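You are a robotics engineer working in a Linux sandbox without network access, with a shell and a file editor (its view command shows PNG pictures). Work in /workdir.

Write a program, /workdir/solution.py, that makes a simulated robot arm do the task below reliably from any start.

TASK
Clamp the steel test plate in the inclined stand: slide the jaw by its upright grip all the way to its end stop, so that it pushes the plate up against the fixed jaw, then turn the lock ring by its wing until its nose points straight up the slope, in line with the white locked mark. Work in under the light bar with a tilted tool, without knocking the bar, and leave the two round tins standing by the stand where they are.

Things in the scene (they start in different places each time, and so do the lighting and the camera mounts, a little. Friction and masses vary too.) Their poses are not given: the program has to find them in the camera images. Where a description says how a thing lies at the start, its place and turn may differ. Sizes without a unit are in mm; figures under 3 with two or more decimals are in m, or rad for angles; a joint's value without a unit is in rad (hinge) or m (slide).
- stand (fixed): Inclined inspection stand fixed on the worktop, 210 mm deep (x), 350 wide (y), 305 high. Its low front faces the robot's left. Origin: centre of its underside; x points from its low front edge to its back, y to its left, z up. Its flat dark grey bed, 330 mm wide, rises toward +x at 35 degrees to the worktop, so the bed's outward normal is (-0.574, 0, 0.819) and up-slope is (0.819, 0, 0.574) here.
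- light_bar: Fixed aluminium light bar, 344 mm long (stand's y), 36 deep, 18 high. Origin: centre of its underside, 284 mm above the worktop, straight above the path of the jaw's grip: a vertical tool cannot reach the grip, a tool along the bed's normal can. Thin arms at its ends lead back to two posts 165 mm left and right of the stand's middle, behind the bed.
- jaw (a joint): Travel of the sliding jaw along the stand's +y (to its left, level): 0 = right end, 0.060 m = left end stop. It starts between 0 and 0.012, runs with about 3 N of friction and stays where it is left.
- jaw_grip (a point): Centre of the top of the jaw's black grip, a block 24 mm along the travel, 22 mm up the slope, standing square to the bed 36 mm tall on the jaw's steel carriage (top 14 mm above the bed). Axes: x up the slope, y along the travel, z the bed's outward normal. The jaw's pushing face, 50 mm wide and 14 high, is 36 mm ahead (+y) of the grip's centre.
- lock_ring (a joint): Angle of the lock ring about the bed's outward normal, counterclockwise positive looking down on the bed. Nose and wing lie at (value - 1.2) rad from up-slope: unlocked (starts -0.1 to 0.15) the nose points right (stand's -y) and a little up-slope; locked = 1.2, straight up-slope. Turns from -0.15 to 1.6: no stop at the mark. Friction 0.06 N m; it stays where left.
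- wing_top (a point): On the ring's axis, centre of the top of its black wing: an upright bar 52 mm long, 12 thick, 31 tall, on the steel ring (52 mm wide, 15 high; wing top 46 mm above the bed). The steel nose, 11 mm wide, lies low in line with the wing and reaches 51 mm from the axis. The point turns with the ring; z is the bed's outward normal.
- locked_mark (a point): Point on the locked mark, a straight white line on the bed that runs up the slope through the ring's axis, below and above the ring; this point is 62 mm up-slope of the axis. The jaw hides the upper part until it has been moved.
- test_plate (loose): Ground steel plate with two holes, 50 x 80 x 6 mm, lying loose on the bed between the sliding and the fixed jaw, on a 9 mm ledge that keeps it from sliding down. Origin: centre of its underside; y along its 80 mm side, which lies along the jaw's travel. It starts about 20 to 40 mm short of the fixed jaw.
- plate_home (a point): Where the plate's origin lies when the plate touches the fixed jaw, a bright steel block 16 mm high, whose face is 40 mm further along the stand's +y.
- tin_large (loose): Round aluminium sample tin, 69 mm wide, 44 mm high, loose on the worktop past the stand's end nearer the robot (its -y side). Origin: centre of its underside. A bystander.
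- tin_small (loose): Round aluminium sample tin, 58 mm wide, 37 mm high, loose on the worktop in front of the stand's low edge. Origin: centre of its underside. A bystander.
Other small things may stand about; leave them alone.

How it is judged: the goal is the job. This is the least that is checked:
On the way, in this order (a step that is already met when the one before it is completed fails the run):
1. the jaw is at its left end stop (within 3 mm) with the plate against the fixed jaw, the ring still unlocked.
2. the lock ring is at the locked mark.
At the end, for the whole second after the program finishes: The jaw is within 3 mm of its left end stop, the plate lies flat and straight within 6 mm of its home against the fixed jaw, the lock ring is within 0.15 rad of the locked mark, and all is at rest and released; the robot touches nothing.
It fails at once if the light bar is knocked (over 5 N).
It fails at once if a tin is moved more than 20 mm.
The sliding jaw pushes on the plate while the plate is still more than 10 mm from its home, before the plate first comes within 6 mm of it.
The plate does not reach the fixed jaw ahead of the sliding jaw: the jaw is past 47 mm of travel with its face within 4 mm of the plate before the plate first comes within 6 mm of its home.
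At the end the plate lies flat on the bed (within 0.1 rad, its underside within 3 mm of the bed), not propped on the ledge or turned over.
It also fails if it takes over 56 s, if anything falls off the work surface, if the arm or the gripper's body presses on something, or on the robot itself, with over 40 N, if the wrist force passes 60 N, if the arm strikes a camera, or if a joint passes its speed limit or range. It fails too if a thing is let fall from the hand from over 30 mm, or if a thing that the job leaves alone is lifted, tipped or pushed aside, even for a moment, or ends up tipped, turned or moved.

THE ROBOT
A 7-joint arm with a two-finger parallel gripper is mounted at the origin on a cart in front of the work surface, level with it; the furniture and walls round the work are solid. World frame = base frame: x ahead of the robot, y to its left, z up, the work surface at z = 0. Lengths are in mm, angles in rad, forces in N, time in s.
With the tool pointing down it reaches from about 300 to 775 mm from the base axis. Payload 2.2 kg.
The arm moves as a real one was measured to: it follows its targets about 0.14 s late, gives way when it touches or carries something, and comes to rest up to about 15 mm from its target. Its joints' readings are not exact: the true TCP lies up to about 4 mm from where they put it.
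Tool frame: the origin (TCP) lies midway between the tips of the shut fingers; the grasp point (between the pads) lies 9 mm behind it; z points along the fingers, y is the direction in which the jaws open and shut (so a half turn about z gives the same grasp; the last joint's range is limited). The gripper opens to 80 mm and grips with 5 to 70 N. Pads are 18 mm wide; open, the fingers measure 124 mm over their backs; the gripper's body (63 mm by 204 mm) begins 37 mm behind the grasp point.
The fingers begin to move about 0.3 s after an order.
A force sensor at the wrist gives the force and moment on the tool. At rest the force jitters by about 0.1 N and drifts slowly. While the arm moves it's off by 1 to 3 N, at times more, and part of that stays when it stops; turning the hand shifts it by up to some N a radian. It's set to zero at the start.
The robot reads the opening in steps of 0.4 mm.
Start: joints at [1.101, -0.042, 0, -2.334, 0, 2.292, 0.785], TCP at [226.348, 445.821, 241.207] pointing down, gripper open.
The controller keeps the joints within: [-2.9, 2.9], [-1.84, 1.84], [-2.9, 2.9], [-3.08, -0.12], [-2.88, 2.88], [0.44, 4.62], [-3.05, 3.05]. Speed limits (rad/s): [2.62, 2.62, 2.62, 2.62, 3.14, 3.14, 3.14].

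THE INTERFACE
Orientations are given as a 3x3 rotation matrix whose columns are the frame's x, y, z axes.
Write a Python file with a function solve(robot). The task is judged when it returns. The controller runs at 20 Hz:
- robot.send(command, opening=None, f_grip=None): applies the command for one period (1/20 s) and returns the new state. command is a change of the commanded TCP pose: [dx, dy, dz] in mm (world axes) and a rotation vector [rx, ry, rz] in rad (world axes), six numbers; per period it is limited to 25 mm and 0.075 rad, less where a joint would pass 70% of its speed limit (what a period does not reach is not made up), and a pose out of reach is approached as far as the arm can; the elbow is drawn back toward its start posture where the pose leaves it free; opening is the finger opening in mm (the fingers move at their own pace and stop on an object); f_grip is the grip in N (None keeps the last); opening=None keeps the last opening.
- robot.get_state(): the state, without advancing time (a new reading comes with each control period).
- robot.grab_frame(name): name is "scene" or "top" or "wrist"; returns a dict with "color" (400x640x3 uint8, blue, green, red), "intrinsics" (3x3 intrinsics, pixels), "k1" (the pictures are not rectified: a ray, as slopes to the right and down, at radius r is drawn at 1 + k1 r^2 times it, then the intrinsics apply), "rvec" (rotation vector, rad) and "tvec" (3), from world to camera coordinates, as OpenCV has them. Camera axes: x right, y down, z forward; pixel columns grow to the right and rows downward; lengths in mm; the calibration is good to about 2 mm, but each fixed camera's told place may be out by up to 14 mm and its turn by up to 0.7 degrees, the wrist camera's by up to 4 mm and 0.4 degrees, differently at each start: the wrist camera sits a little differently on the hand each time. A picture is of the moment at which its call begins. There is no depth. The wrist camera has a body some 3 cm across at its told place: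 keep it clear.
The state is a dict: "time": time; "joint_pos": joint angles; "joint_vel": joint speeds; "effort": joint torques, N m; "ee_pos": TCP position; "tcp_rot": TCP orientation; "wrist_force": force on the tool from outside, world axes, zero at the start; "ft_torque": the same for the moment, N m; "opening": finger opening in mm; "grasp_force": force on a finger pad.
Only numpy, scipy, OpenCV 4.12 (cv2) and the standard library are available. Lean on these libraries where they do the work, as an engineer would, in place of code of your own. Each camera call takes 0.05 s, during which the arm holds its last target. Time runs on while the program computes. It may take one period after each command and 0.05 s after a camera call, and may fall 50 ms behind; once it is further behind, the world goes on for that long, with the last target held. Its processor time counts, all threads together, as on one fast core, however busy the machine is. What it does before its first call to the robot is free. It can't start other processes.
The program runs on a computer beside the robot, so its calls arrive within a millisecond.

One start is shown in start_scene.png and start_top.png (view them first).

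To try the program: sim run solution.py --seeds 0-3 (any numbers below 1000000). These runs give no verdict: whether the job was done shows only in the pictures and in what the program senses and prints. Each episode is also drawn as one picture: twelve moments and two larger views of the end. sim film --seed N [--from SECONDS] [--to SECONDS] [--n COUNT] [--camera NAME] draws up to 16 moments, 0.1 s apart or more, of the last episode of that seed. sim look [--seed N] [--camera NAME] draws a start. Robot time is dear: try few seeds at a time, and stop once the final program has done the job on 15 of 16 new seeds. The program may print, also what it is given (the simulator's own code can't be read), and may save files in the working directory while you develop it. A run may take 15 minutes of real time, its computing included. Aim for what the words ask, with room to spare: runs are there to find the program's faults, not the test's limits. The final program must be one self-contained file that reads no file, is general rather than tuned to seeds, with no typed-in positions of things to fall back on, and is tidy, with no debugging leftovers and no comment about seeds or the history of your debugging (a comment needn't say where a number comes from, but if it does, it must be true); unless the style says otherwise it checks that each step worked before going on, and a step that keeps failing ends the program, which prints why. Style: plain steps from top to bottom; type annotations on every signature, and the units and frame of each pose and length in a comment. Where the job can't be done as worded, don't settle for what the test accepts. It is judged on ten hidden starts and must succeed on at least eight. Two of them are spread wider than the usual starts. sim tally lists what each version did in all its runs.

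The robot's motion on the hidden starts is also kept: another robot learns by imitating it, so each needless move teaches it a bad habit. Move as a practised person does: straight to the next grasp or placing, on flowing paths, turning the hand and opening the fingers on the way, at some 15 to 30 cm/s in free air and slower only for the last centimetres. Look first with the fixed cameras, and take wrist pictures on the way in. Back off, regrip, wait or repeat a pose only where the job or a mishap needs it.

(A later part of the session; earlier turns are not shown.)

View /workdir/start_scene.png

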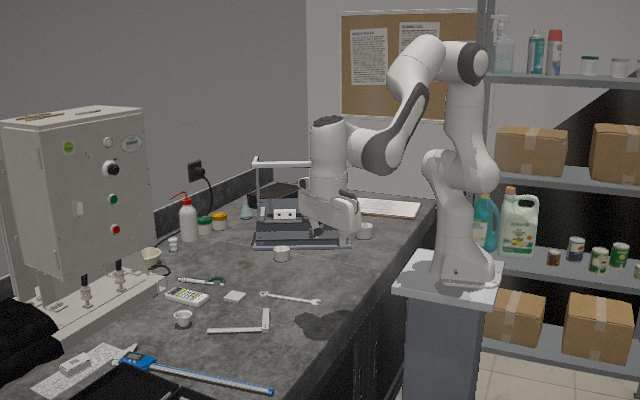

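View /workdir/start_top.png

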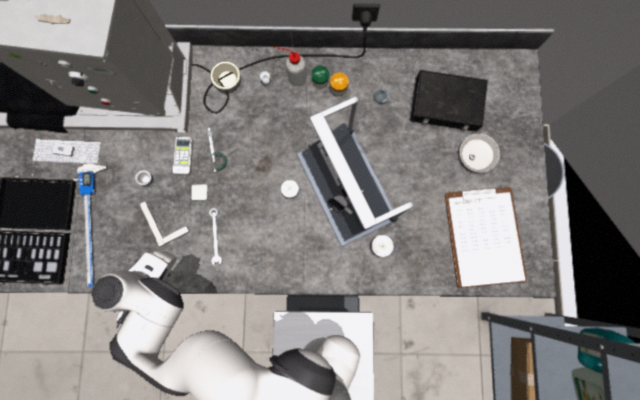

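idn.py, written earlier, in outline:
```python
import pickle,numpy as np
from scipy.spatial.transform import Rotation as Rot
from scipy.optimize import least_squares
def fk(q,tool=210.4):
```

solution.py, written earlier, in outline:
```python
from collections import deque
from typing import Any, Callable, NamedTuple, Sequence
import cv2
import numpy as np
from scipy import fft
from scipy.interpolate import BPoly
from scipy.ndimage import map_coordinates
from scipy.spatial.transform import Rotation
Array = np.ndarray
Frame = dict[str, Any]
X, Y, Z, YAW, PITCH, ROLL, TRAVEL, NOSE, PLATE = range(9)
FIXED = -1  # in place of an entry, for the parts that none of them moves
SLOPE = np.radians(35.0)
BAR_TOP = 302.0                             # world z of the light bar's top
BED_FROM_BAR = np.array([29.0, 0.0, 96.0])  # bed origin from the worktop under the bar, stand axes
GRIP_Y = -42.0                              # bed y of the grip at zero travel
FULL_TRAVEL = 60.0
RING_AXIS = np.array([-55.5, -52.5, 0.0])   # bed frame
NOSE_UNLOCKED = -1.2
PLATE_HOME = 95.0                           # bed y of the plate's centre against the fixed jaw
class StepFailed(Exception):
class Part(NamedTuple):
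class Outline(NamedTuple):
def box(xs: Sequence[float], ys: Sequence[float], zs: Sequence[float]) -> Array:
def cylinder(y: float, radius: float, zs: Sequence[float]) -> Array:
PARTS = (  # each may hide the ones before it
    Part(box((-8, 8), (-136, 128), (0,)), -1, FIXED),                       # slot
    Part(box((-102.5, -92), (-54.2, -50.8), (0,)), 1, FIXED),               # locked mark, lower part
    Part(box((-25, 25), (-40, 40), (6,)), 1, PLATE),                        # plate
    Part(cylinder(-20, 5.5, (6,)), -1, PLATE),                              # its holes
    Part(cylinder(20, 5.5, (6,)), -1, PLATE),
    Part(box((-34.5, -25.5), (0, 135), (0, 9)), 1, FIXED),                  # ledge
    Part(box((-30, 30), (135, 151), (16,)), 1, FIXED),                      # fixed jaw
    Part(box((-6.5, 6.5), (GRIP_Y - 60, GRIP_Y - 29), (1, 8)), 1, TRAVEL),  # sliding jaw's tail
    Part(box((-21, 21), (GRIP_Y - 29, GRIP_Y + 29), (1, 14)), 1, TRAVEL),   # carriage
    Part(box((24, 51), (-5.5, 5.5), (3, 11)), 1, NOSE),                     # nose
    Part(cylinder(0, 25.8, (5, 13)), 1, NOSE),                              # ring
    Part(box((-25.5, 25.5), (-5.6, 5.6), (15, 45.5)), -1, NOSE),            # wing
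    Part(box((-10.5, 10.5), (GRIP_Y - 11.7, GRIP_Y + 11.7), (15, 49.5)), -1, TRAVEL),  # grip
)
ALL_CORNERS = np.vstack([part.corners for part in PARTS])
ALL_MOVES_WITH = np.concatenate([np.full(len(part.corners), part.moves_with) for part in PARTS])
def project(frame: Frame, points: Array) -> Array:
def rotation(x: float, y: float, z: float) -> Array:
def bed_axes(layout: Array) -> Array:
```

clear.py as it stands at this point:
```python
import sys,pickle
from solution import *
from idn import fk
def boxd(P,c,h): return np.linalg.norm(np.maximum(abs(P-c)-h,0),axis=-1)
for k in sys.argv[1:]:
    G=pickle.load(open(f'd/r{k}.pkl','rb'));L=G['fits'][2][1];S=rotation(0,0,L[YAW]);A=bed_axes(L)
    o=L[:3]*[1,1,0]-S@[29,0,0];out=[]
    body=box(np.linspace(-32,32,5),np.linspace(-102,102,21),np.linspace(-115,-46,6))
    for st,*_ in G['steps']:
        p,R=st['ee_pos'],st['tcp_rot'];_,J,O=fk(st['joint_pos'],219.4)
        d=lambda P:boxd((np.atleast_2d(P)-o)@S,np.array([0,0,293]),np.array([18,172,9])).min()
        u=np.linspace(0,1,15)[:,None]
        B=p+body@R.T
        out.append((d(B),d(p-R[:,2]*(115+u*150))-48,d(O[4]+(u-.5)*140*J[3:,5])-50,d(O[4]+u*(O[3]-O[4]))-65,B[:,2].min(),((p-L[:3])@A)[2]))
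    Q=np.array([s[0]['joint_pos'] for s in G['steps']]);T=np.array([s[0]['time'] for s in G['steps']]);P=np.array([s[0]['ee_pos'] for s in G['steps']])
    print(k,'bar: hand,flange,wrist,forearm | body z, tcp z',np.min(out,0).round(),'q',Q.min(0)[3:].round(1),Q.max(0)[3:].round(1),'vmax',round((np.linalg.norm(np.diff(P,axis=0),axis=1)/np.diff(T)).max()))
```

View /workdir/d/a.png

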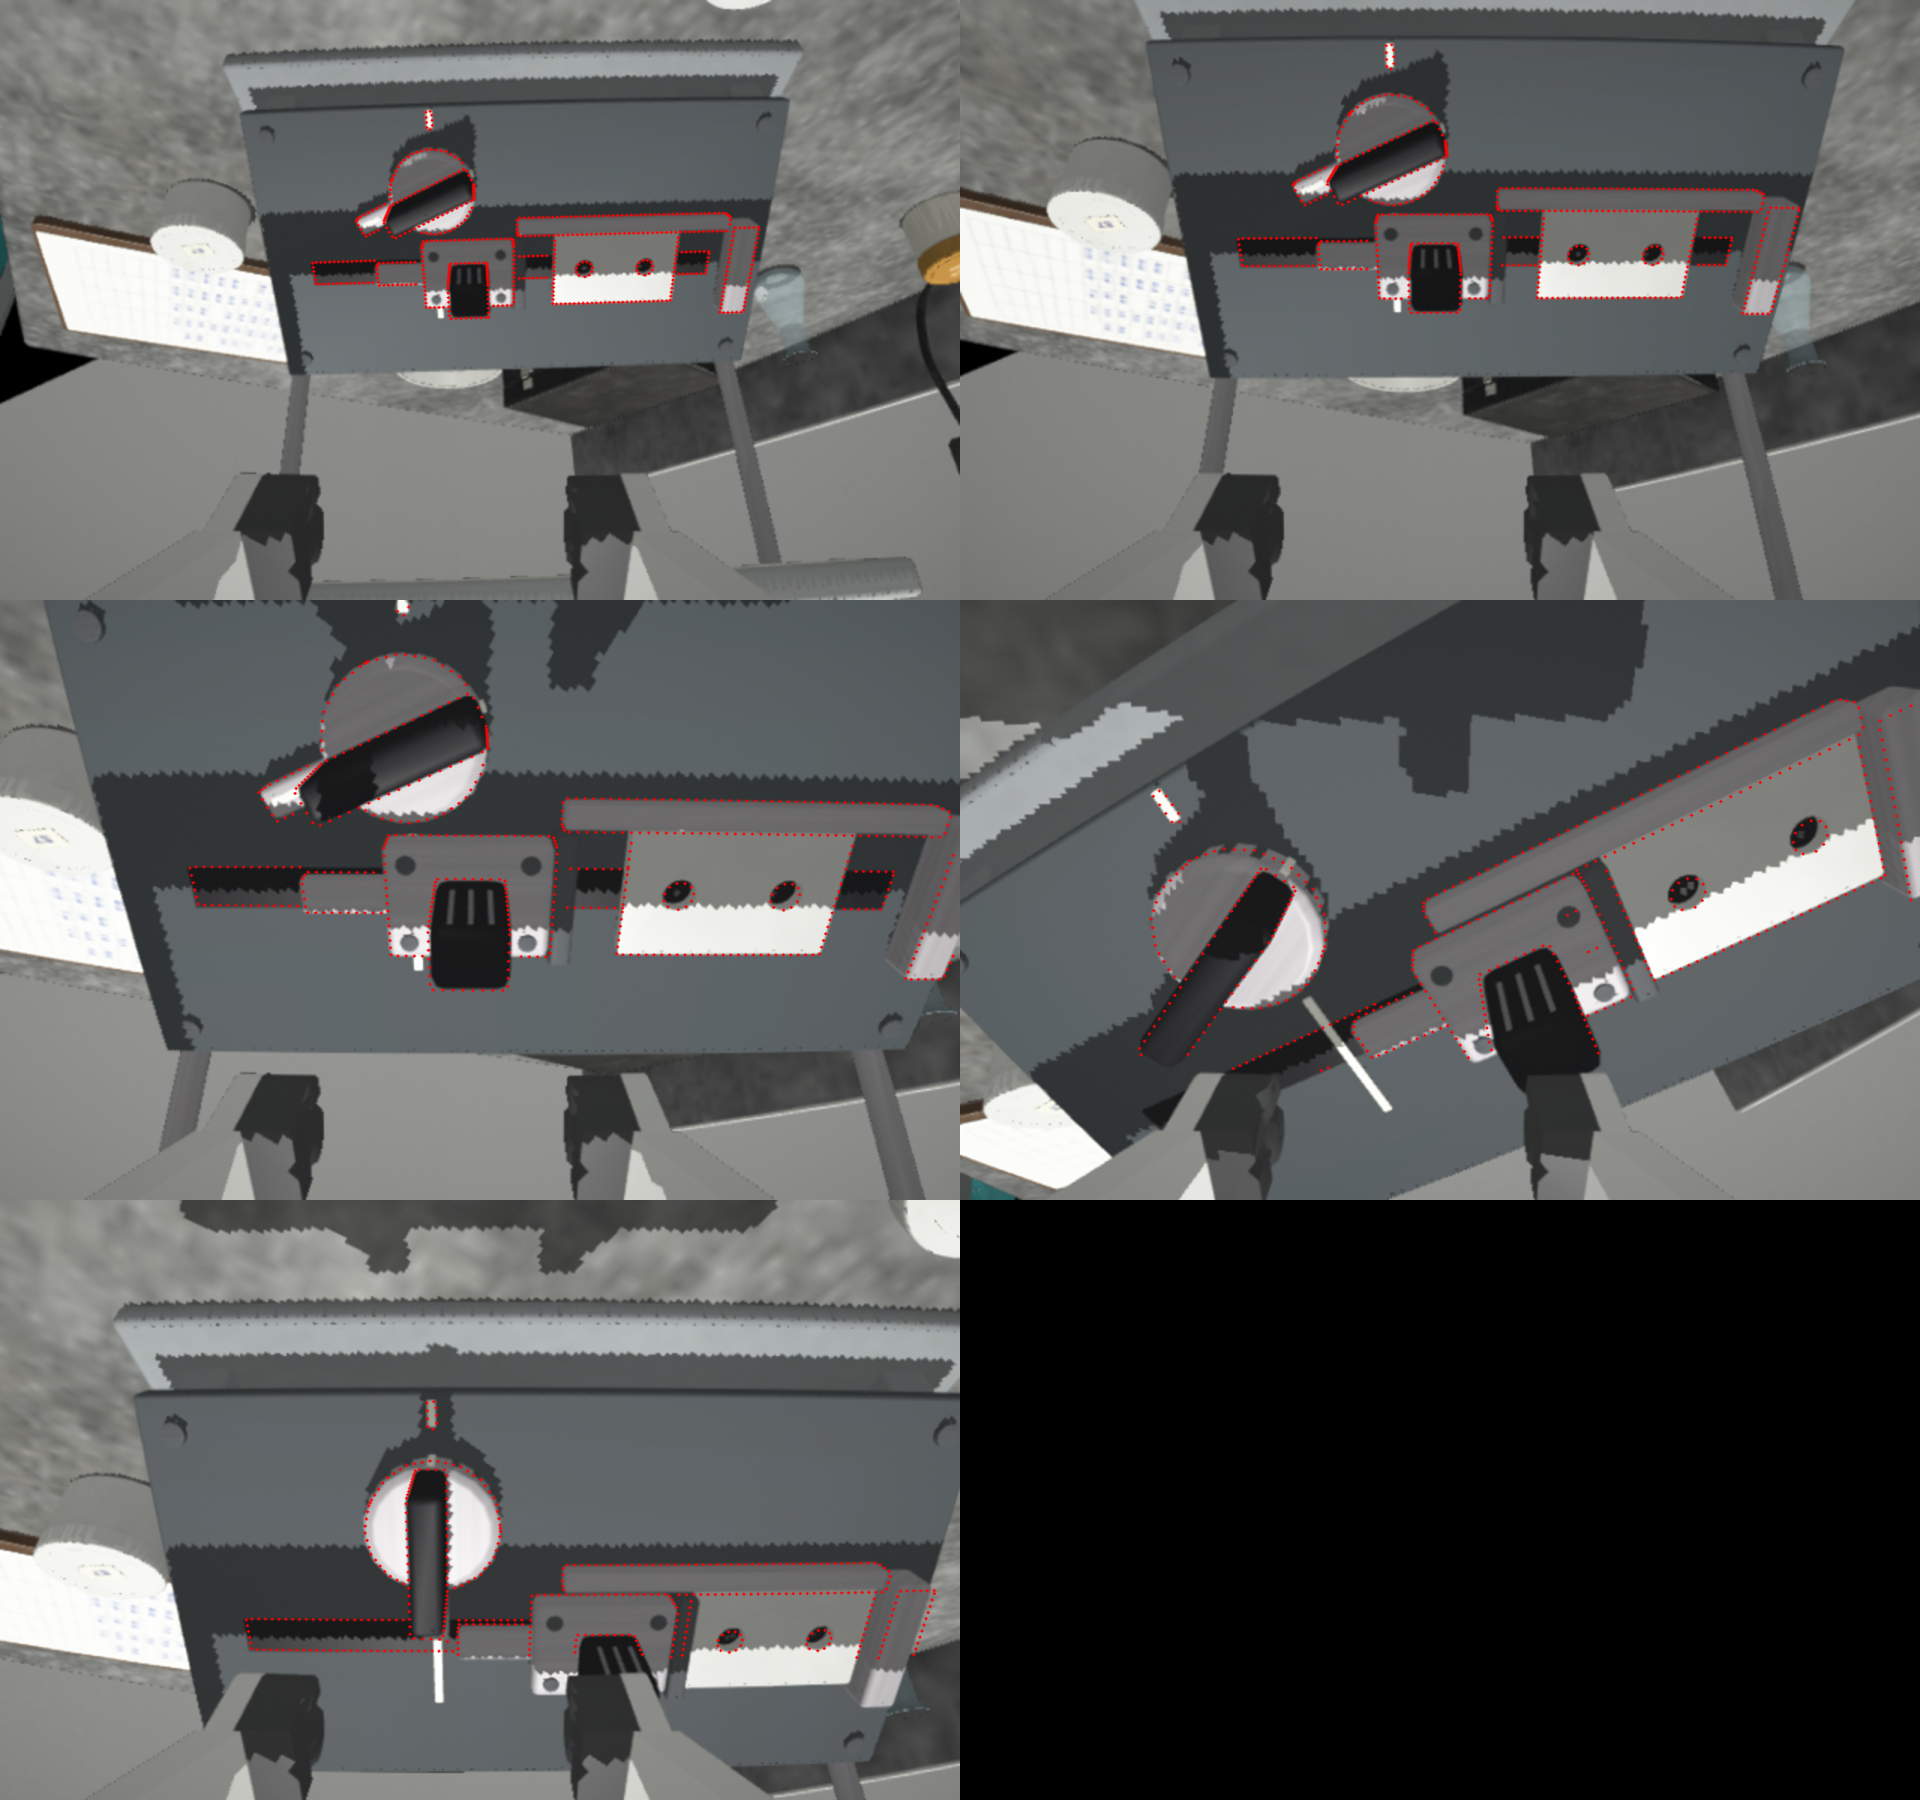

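```bash
cd /workdir; cat > cal.py <<'E'
import pickle,solution as S
from solution import *
np.set_printoptions(precision=2,suppress=True,linewidth=160)
D=[]
for k in range(1,6):
    for f,L,_ in pickle.load(open(f'd/r{k}.pkl','rb'))['fits']: D.append([f,edge_map(f,1.),L])
p=dict(s=8,sl=-136,sr=128,m0=-102.5,m1=-92,my=-52.5,mw=1.7,hr=5.5,l0=-34.5,l1=-25.5,ll=0,lr=135,lz=9,j=30,jl=135,jr=151,jz=16,t=6.5,tl=-60,t0=1,tz=8,c=21,cl=-29,cr=29,c0=1,cz=14,
 nl=51,nw=5.5,nz=11,rr=25.8,r0=5,rz=13,wl=25.5,ww=5.6,w0=15,wz=45.5,gx=10.5,gy=11.7,g0=15,gz=49.5,rx=-55.5,ry=-52.5)
def build(p):
    g=GRIP_Y;globals().update(p)
    S.PARTS=(Part(box((-s,s),(sl,sr),(0,)),-1,FIXED),Part(box((m0,m1),(my-mw,my+mw),(0,)),1,FIXED),Part(box((-25,25),(-40,40),(6,)),1,PLATE),
    Part(cylinder(-20,hr,(6,)),-1,PLATE),Part(cylinder(20,hr,(6,)),-1,PLATE),Part(box((l0,l1),(ll,lr),(0,lz)),1,FIXED),Part(box((-j,j),(jl,jr),(jz,)),1,FIXED),
    Part(box((-t,t),(g+tl,g+cl),(t0,tz)),1,TRAVEL),Part(box((-c,c),(g+cl,g+cr),(c0,cz)),1,TRAVEL),Part(box((24,nl),(-nw,nw),(3,nz)),1,NOSE),Part(cylinder(0,rr,(r0,rz)),1,NOSE),
    Part(box((-wl,wl),(-ww,ww),(w0,wz)),-1,NOSE),Part(box((-gx,gx),(g-gy,g+gy),(g0,gz)),-1,TRAVEL))
    S.ALL_CORNERS=np.vstack([q.corners for q in S.PARTS]);S.RING_AXIS=np.array([rx,ry,0.])
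def score():
    tot=0
    for f,e,L in D:
        o=visible_outline(f,L,1.5);tot+=(np.clip(edge_strength(e,project(f,place(L,o.points,o.moves_with))[None],o.brighter),-.3,1.2)-.25).sum()
    return tot
for it in range(3):
    build(p)
    for d in D: d[2]=fit_outline(d[0],d[1],d[2],(4,3))[0]
    print(np.array([d[2][6:] for d in D[3::5]]).T,np.array([d[2][6:] for d in D[4::5]]).T)
    for k in p:
        if k=='hr':continue
        sc=[]
        for dv in (-.5,0,.5): build({**p,k:p[k]+dv});sc.append(score())
        cur=sc[0]+sc[2]-2*sc[1]
        p[k]=round(p[k]+(float(np.clip(.25*(sc[0]-sc[2])/cur,-.7,.7)) if cur<0 else .4*float(np.sign(sc[2]-sc[0]))),2)
    print(p)
E
time python3 cal.py; sim film --seed 2 --from 2.4 --to 8 --n 12 --camera scene; sim film --seed 2 --from 2.9 --to 7.5 --n 4 --camera top
```

```text
[[60.08 60.35 59.84 59.99 59.27]
 [-1.12 -1.18 -1.14 -1.08 -1.06]
 [94.7  94.78 94.63 94.89 94.61]] [[58.5  58.82 58.17 58.61 58.84]
 [-0.01 -0.01 -0.03 -0.02 -0.03]
 [94.59 94.68 92.78 94.87 95.13]]
{'s': 8.26, 'sl': -136.62, 'sr': 127.95, 'm0': -102.9, 'm1': -92.7, 'my': -52.55, 'mw': 1.81, 'hr': 5.5, 'l0': -34.13, 'l1': -26.2, 'll': 0.7, 'lr': 135.0, 'lz': 8.61, 'j': 30.29, 'jl': 135.22, 'jr': 150.72, 'jz': 15.9, 't': 6.12, 'tl': -60.7, 't0': 1.31, 'tz': 8.7, 'c': 20.54, 'cl': -28.95, 'cr': 28.6, 'c0': 1.11, 'cz': 13.8, 'nl': 50.52, 'nw': 5.37, 'nz': 10.3, 'rr': 25.96, 'r0': 5.6, 'rz': 13.06, 'wl': 24.8, 'ww': 5.53, 'w0': 14.88, 'wz': 44.8, 'gx': 9.8, 'gy': 11.43, 'g0': 15.02, 'gz': 49.3, 'rx': -55.55, 'ry': -52.47}
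[[60.06 60.26 59.95 60.17 59.63]
 [-1.12 -1.19 -1.15 -1.08 -1.07]
 [94.74 94.78 94.67 94.88 94.68]] [[59.13 59.3  58.34 59.2  59.41]
 [-0.01 -0.01 -0.02 -0.02 -0.03]
 [94.48 94.63 92.64 94.7  94.93]]
{'s': 8.26, 'sl': -136.91, 'sr': 127.92, 'm0': -103.3, 'm1': -92.68, 'my': -52.5, 'mw': 1.83, 'hr': 5.5, 'l0': -33.98, 'l1': -26.26, 'll': 0.59, 'lr': 135.29, 'lz': 8.6, 'j': 30.41, 'jl': 135.23, 'jr': 150.71, 'jz': 15.8, 't': 6.09, 'tl': -60.83, 't0': 1.35, 'tz': 8.82, 'c': 20.66, 'cl': -29.07, 'cr': 27.9, 'c0': 1.3, 'cz': 14.01, 'nl': 51.14, 'nw': 5.04, 'nz': 9.9, 'rr': 25.97, 'r0': 6.0, 'rz': 13.17, 'wl': 24.97, 'ww': 5.49, 'w0': 15.08, 'wz': 44.61, 'gx': 9.59, 'gy': 11.43, 'g0': 14.87, 'gz': 49.62, 'rx': -55.58, 'ry': -52.44}
[[60.4  60.54 60.55 60.21 59.85]
 [-1.12 -1.19 -1.16 -1.08 -1.07]
 [94.73 94.77 94.55 94.9  94.66]] [[59.4  59.51 58.59 59.48 59.61]
 [-0.01 -0.01 -0.02 -0.02 -0.03]
 [94.39 94.65 92.46 94.64 94.87]]
{'s': 8.26, 'sl': -136.9, 'sr': 127.81, 'm0': -103.5, 'm1': -92.82, 'my': -52.48, 'mw': 1.82, 'hr': 5.5, 'l0': -33.86, 'l1': -26.25, 'll': 0.52, 'lr': 135.16, 'lz': 8.66, 'j': 30.64, 'jl': 135.27, 'jr': 150.71, 'jz': 15.71, 't': 6.07, 'tl': -60.98, 't0': 1.36, 'tz': 8.9, 'c': 20.68, 'cl': -29.16, 'cr': 27.62, 'c0': 1.44, 'cz': 14.17, 'nl': 51.15, 'nw': 5.06, 'nz': 9.79, 'rr': 25.98, 'r0': 6.7, 'rz': 13.18, 'wl': 25.01, 'ww': 5.48, 'w0': 15.02, 'wz': 44.67, 'gx': 9.45, 'gy': 11.4, 'g0': 14.61, 'gz': 49.99, 'rx': -55.59, 'ry': -52.42}
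picture: /workdir/pics/part_0_2.png
picture: /workdir/pics/part_1_2.png

real	0m43.969s
user	0m44.216s
sys	0m0.360s
```

View /workdir/pics/part_0_2.png

View /workdir/pics/part_1_2.png

```bash
cd /workdir; sed -i 's/^    Q=np.array/    print("   at t", np.array([G["steps"][i][0]["time"] for i in np.argmin(out,0)]).round(1))\n&/' clear.py; python3 clear.py 2 3 4 5
```

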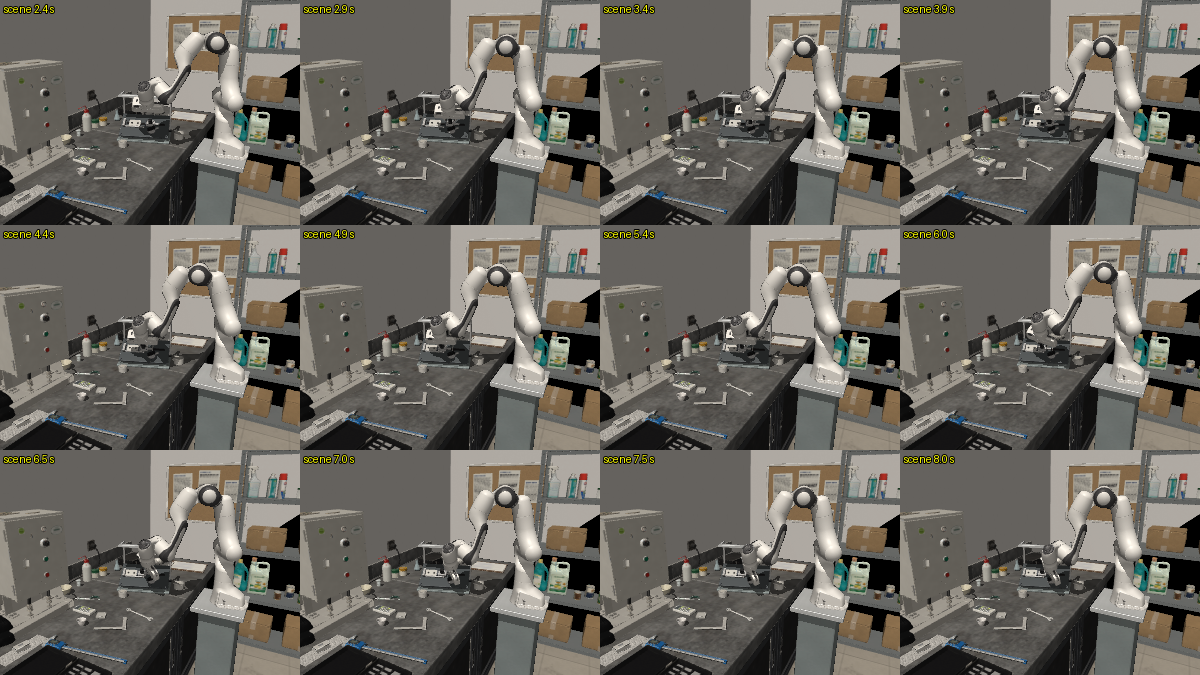

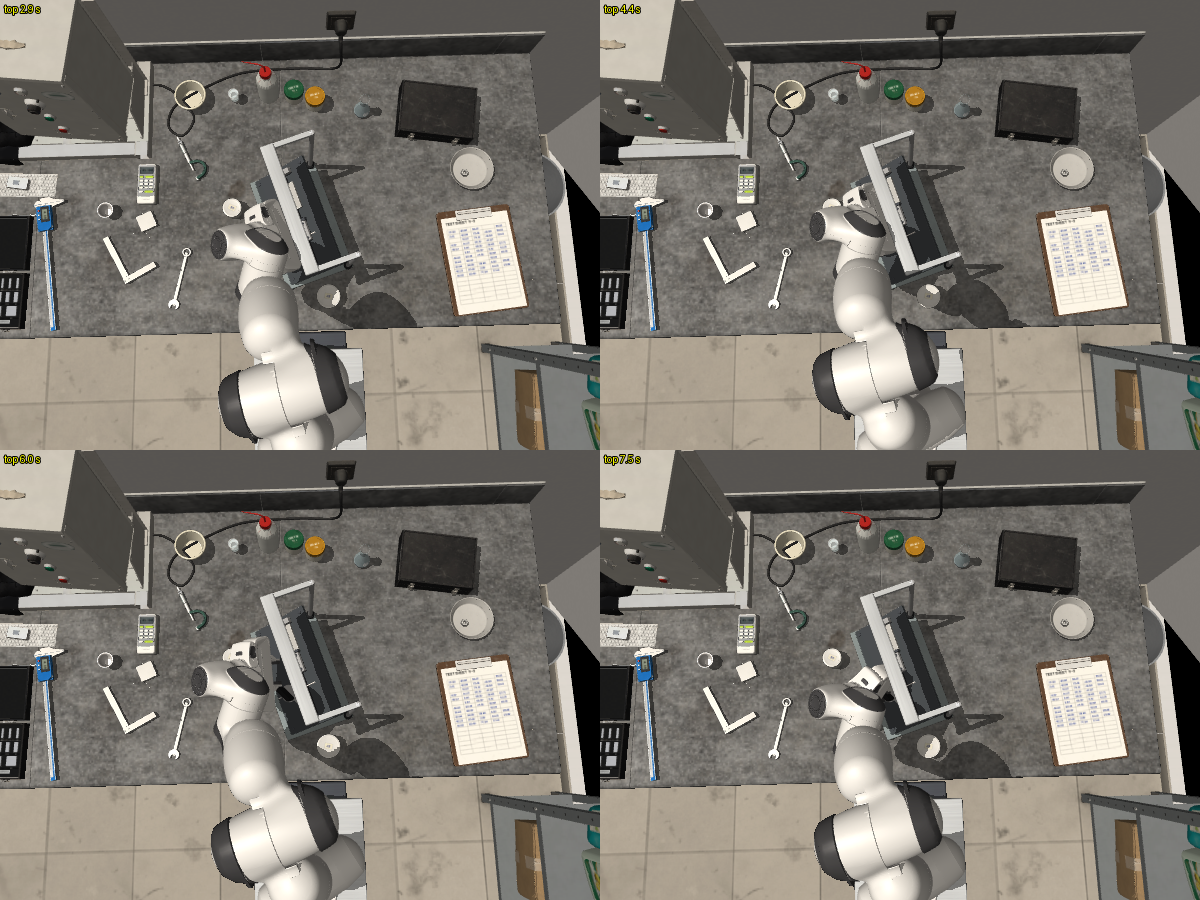

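```text
   at t [6.7 2.8 9.2 3.6 8.  5.4]
2 bar: hand,flange,wrist,forearm | body z, tcp z [19. 38.  7. 10. 63. 31.] q [-2.3 -0.9  1.9 -0.2] [-2.   0.   2.5  1. ] vmax 305
   at t [7.5 3.7 9.8 4.6 8.2 4.5]
3 bar: hand,flange,wrist,forearm | body z, tcp z [17. 36.  8.  6. 66. 28.] q [-2.8 -1.8  2.  -0.4] [-2.3  0.   2.8  1.1] vmax 257
   at t [7.3 6.  6.  4.3 8.5 6. ]
4 bar: hand,flange,wrist,forearm | body z, tcp z [19. 38.  9. 14. 64. 30.] q [-2.3 -1.1  1.9 -0.3] [-2.   0.   2.7  0.9] vmax 370
   at t [6.7 3.8 8.8 3.9 7.9 3.7]
5 bar: hand,flange,wrist,forearm | body z, tcp z [19. 36. 10.  5. 68. 30.] q [-2.5 -1.1  1.9 -0.1] [-2.3  0.   2.5  1.1] vmax 278
```

```bash
cd /workdir; cat > kin.py <<'E'
from solution import *
from idn import DH
import itertools
def fk(q):
    T=np.eye(4);Z=[];O=[]
    for (a,d,al),t in zip(DH,q):
        ca,sa,c,s=np.cos(al),np.sin(al),np.cos(t),np.sin(t)
        T=T@np.array([[c,-s,0,a],[s*ca,c*ca,-sa,-d*sa],[s*sa,c*sa,ca,d*ca],[0,0,0,1]]);Z.append(T[:3,2]);O.append(T[:3,3])
    p=T[:3,3]+219.4*T[:3,2];Z=np.array(Z);O=np.array(O)
    return p,T[:3,:3]@rotation(0,0,-np.pi/4),np.vstack([np.cross(Z,p-O).T/1000,Z.T]),O
q0=np.array([1.101,-.042,0,-2.334,0,2.292,.785])
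def ik(q,P,R):
    for i in range(60):
        p,r,J,O=fk(q);e=np.r_[(P-p)/1000,Rotation.from_matrix(R@r.T).as_rotvec()];Ji=np.linalg.pinv(J)
        dq=Ji@e;dq/=max(1,abs(dq).max()/.1);q=q+dq+(np.eye(7)-Ji@J)@(q0-q)*.05
    return q
def boxd(P,c,h): return np.linalg.norm(np.maximum(abs(P-c)-h,0),axis=-1)
body=box(np.linspace(-32,32,5),np.linspace(-102,102,21),np.linspace(-115,-46,6))
for lg,lw in ((.1,0),(.2,.15),(.25,.2)):
  print(lg,lw)
  for x,y,yaw in ((523,10,-72),(546,-187,-57),(500,-210,-40),(490,-100,-40),(660,80,-84),(500,80,-84),(660,-200,-84),(660,80,-40)):
    L=np.r_[x,y,96,np.radians(yaw),0,0,0,0,0];A=bed_axes(L);S=rotation(0,0,L[3]);o=L[:3]*[1,1,0]-S@[29,0,0];q=q0;out=[];Q=[]
    for pt,an,le in (((0,-42,29),0,lg),((0,18,29),0,lg),((-55.5,-52.5,29),-1.3,lw),((-55.5,-52.5,29),-.6,lw),((-55.5,-52.5,29),0,lw)):
        q=ik(q,L[:3]+A@pt,A@rotation(0,0,an)@rotation(0,-le,0)@np.diag([-1,1,-1.]));p,R,J,O=fk(q);Q.append(q)
        d=lambda P:boxd((np.atleast_2d(P)-o)@S,np.array([0,0,293]),np.array([18,172,9])).min();u=np.linspace(0,1,15)[:,None]
        out.append(min(d(O[4]+(u-.5)*140*J[3:,5])-50,d(O[4]+u*(O[3]-O[4]))-65,d(p+body@R.T)))
    print('  ',x,y,yaw,np.round(out),np.min(Q,0)[1:].round(1),np.max(Q,0)[1:].round(1))
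E
python3 kin.py
```

```text
0.1 0
   523 10 -72 [5. 9. 8. 8. 8.] [ 0.2 -0.6 -2.5 -1.   2.4 -0.1] [ 0.4 -0.5 -2.3 -0.9  2.5  1.3]
   546 -187 -57 [ 5. 11.  7.  7.  7.] [ 0.3 -0.7 -2.4 -1.7  2.9 -0.2] [ 0.4 -0.6 -2.3 -1.4  3.   1.3]
   500 -210 -40 [-2. -1.  9. 10.  8.] [ 0.2 -0.4 -2.4 -2.6  3.   0.3] [ 0.3 -0.1 -2.3 -2.3  3.   1.7]
   490 -100 -40 [-1.  2.  8.  8.  9.] [ 0.1 -0.6 -2.6 -2.3  2.9  0.1] [ 0.2 -0.4 -2.5 -2.   2.9  1.6]
   660 80 -84 [12. 11. 11. 10.  9.] [ 0.6 -0.5 -1.8 -0.6  2.1 -0.3] [ 0.8 -0.3 -1.5 -0.3  2.2  1. ]
   500 80 -84 [3. 5. 7. 7. 7.] [ 0.3 -0.5 -2.3 -0.7  2.2 -0. ] [ 0.4 -0.3 -2.2 -0.6  2.3  1.4]
   660 -200 -84 [12. 12. 21. 16. 14.] [ 0.6 -0.7 -2.  -0.7  2.4 -0.5] [ 0.7 -0.5 -1.7 -0.4  2.6  0.7]
   660 80 -40 [12. 11. 22. 14. 12.] [ 0.5 -0.8 -2.3 -1.2  2.7 -0.5] [ 0.6 -0.4 -2.  -0.8  3.   0.7]
0.2 0.15
   523 10 -72 [19. 22. 18. 33. 38.] [ 0.3 -0.6 -2.5 -1.1  2.3 -0. ] [ 0.4 -0.5 -2.2 -0.7  2.4  1.2]
   546 -187 -57 [16. 20. 19. 32. 39.] [ 0.3 -0.8 -2.5 -2.   2.8  0.1] [ 0.4 -0.6 -2.3 -1.4  2.8  1.1]
   500 -210 -40 [11. 12. 13. 33. 38.] [ 0.2 -0.4 -2.5 -2.8  2.8  0.5] [ 0.3 -0.4 -2.3 -2.2  2.9  1.4]
   490 -100 -40 [13. 14. 14. 31. 40.] [ 0.1 -0.6 -2.7 -2.4  2.7  0.3] [ 0.2 -0.6 -2.5 -1.9  2.8  1.4]
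   660 80 -84 [22. 22. 23. 37. 39.] [ 0.7 -0.5 -1.8 -0.6  2.  -0.2] [ 0.8 -0.3 -1.5 -0.3  2.1  1. ]
   500 80 -84 [18. 21. 16. 32. 38.] [ 0.3 -0.5 -2.3 -0.8  2.1  0. ] [ 0.5 -0.3 -2.1 -0.4  2.2  1.3]
   660 -200 -84 [22. 23. 35. 42. 41.] [ 0.6 -0.6 -2.  -0.8  2.4 -0.4] [ 0.8 -0.5 -1.7 -0.4  2.5  0.7]
   660 80 -40 [22. 22. 33. 38. 38.] [ 0.5 -0.7 -2.2 -1.4  2.7 -0.3] [ 0.6 -0.5 -2.  -0.8  2.8  0.8]
0.25 0.2
   523 10 -72 [27. 28. 22. 41. 49.] [ 0.3 -0.6 -2.4 -1.1  2.3  0. ] [ 0.4 -0.5 -2.2 -0.6  2.3  1.1]
   546 -187 -57 [23. 26. 24. 40. 51.] [ 0.3 -0.8 -2.5 -2.   2.7  0.1] [ 0.4 -0.6 -2.3 -1.3  2.8  1.1]
   500 -210 -40 [19. 19. 15. 40. 49.] [ 0.2 -0.5 -2.5 -2.8  2.7  0.5] [ 0.3 -0.5 -2.4 -2.1  2.8  1.4]
   490 -100 -40 [20. 22. 16. 39. 50.] [ 0.1 -0.6 -2.7 -2.4  2.6  0.4] [ 0.2 -0.5 -2.5 -1.8  2.7  1.3]
   660 80 -84 [28. 29. 27. 46. 49.] [ 0.7 -0.4 -1.8 -0.7  1.9 -0.2] [ 0.9 -0.4 -1.5 -0.3  2.1  1. ]
   500 80 -84 [26. 28. 19. 40. 49.] [ 0.3 -0.5 -2.3 -0.8  2.1  0.1] [ 0.5 -0.3 -2.1 -0.4  2.1  1.2]
   660 -200 -84 [29. 30. 39. 51. 51.] [ 0.7 -0.6 -2.  -0.9  2.3 -0.3] [ 0.8 -0.5 -1.7 -0.4  2.5  0.7]
   660 80 -40 [28. 28. 37. 46. 49.] [ 0.5 -0.6 -2.2 -1.5  2.7 -0.2] [ 0.6 -0.5 -2.  -0.8  2.7  0.8]
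```

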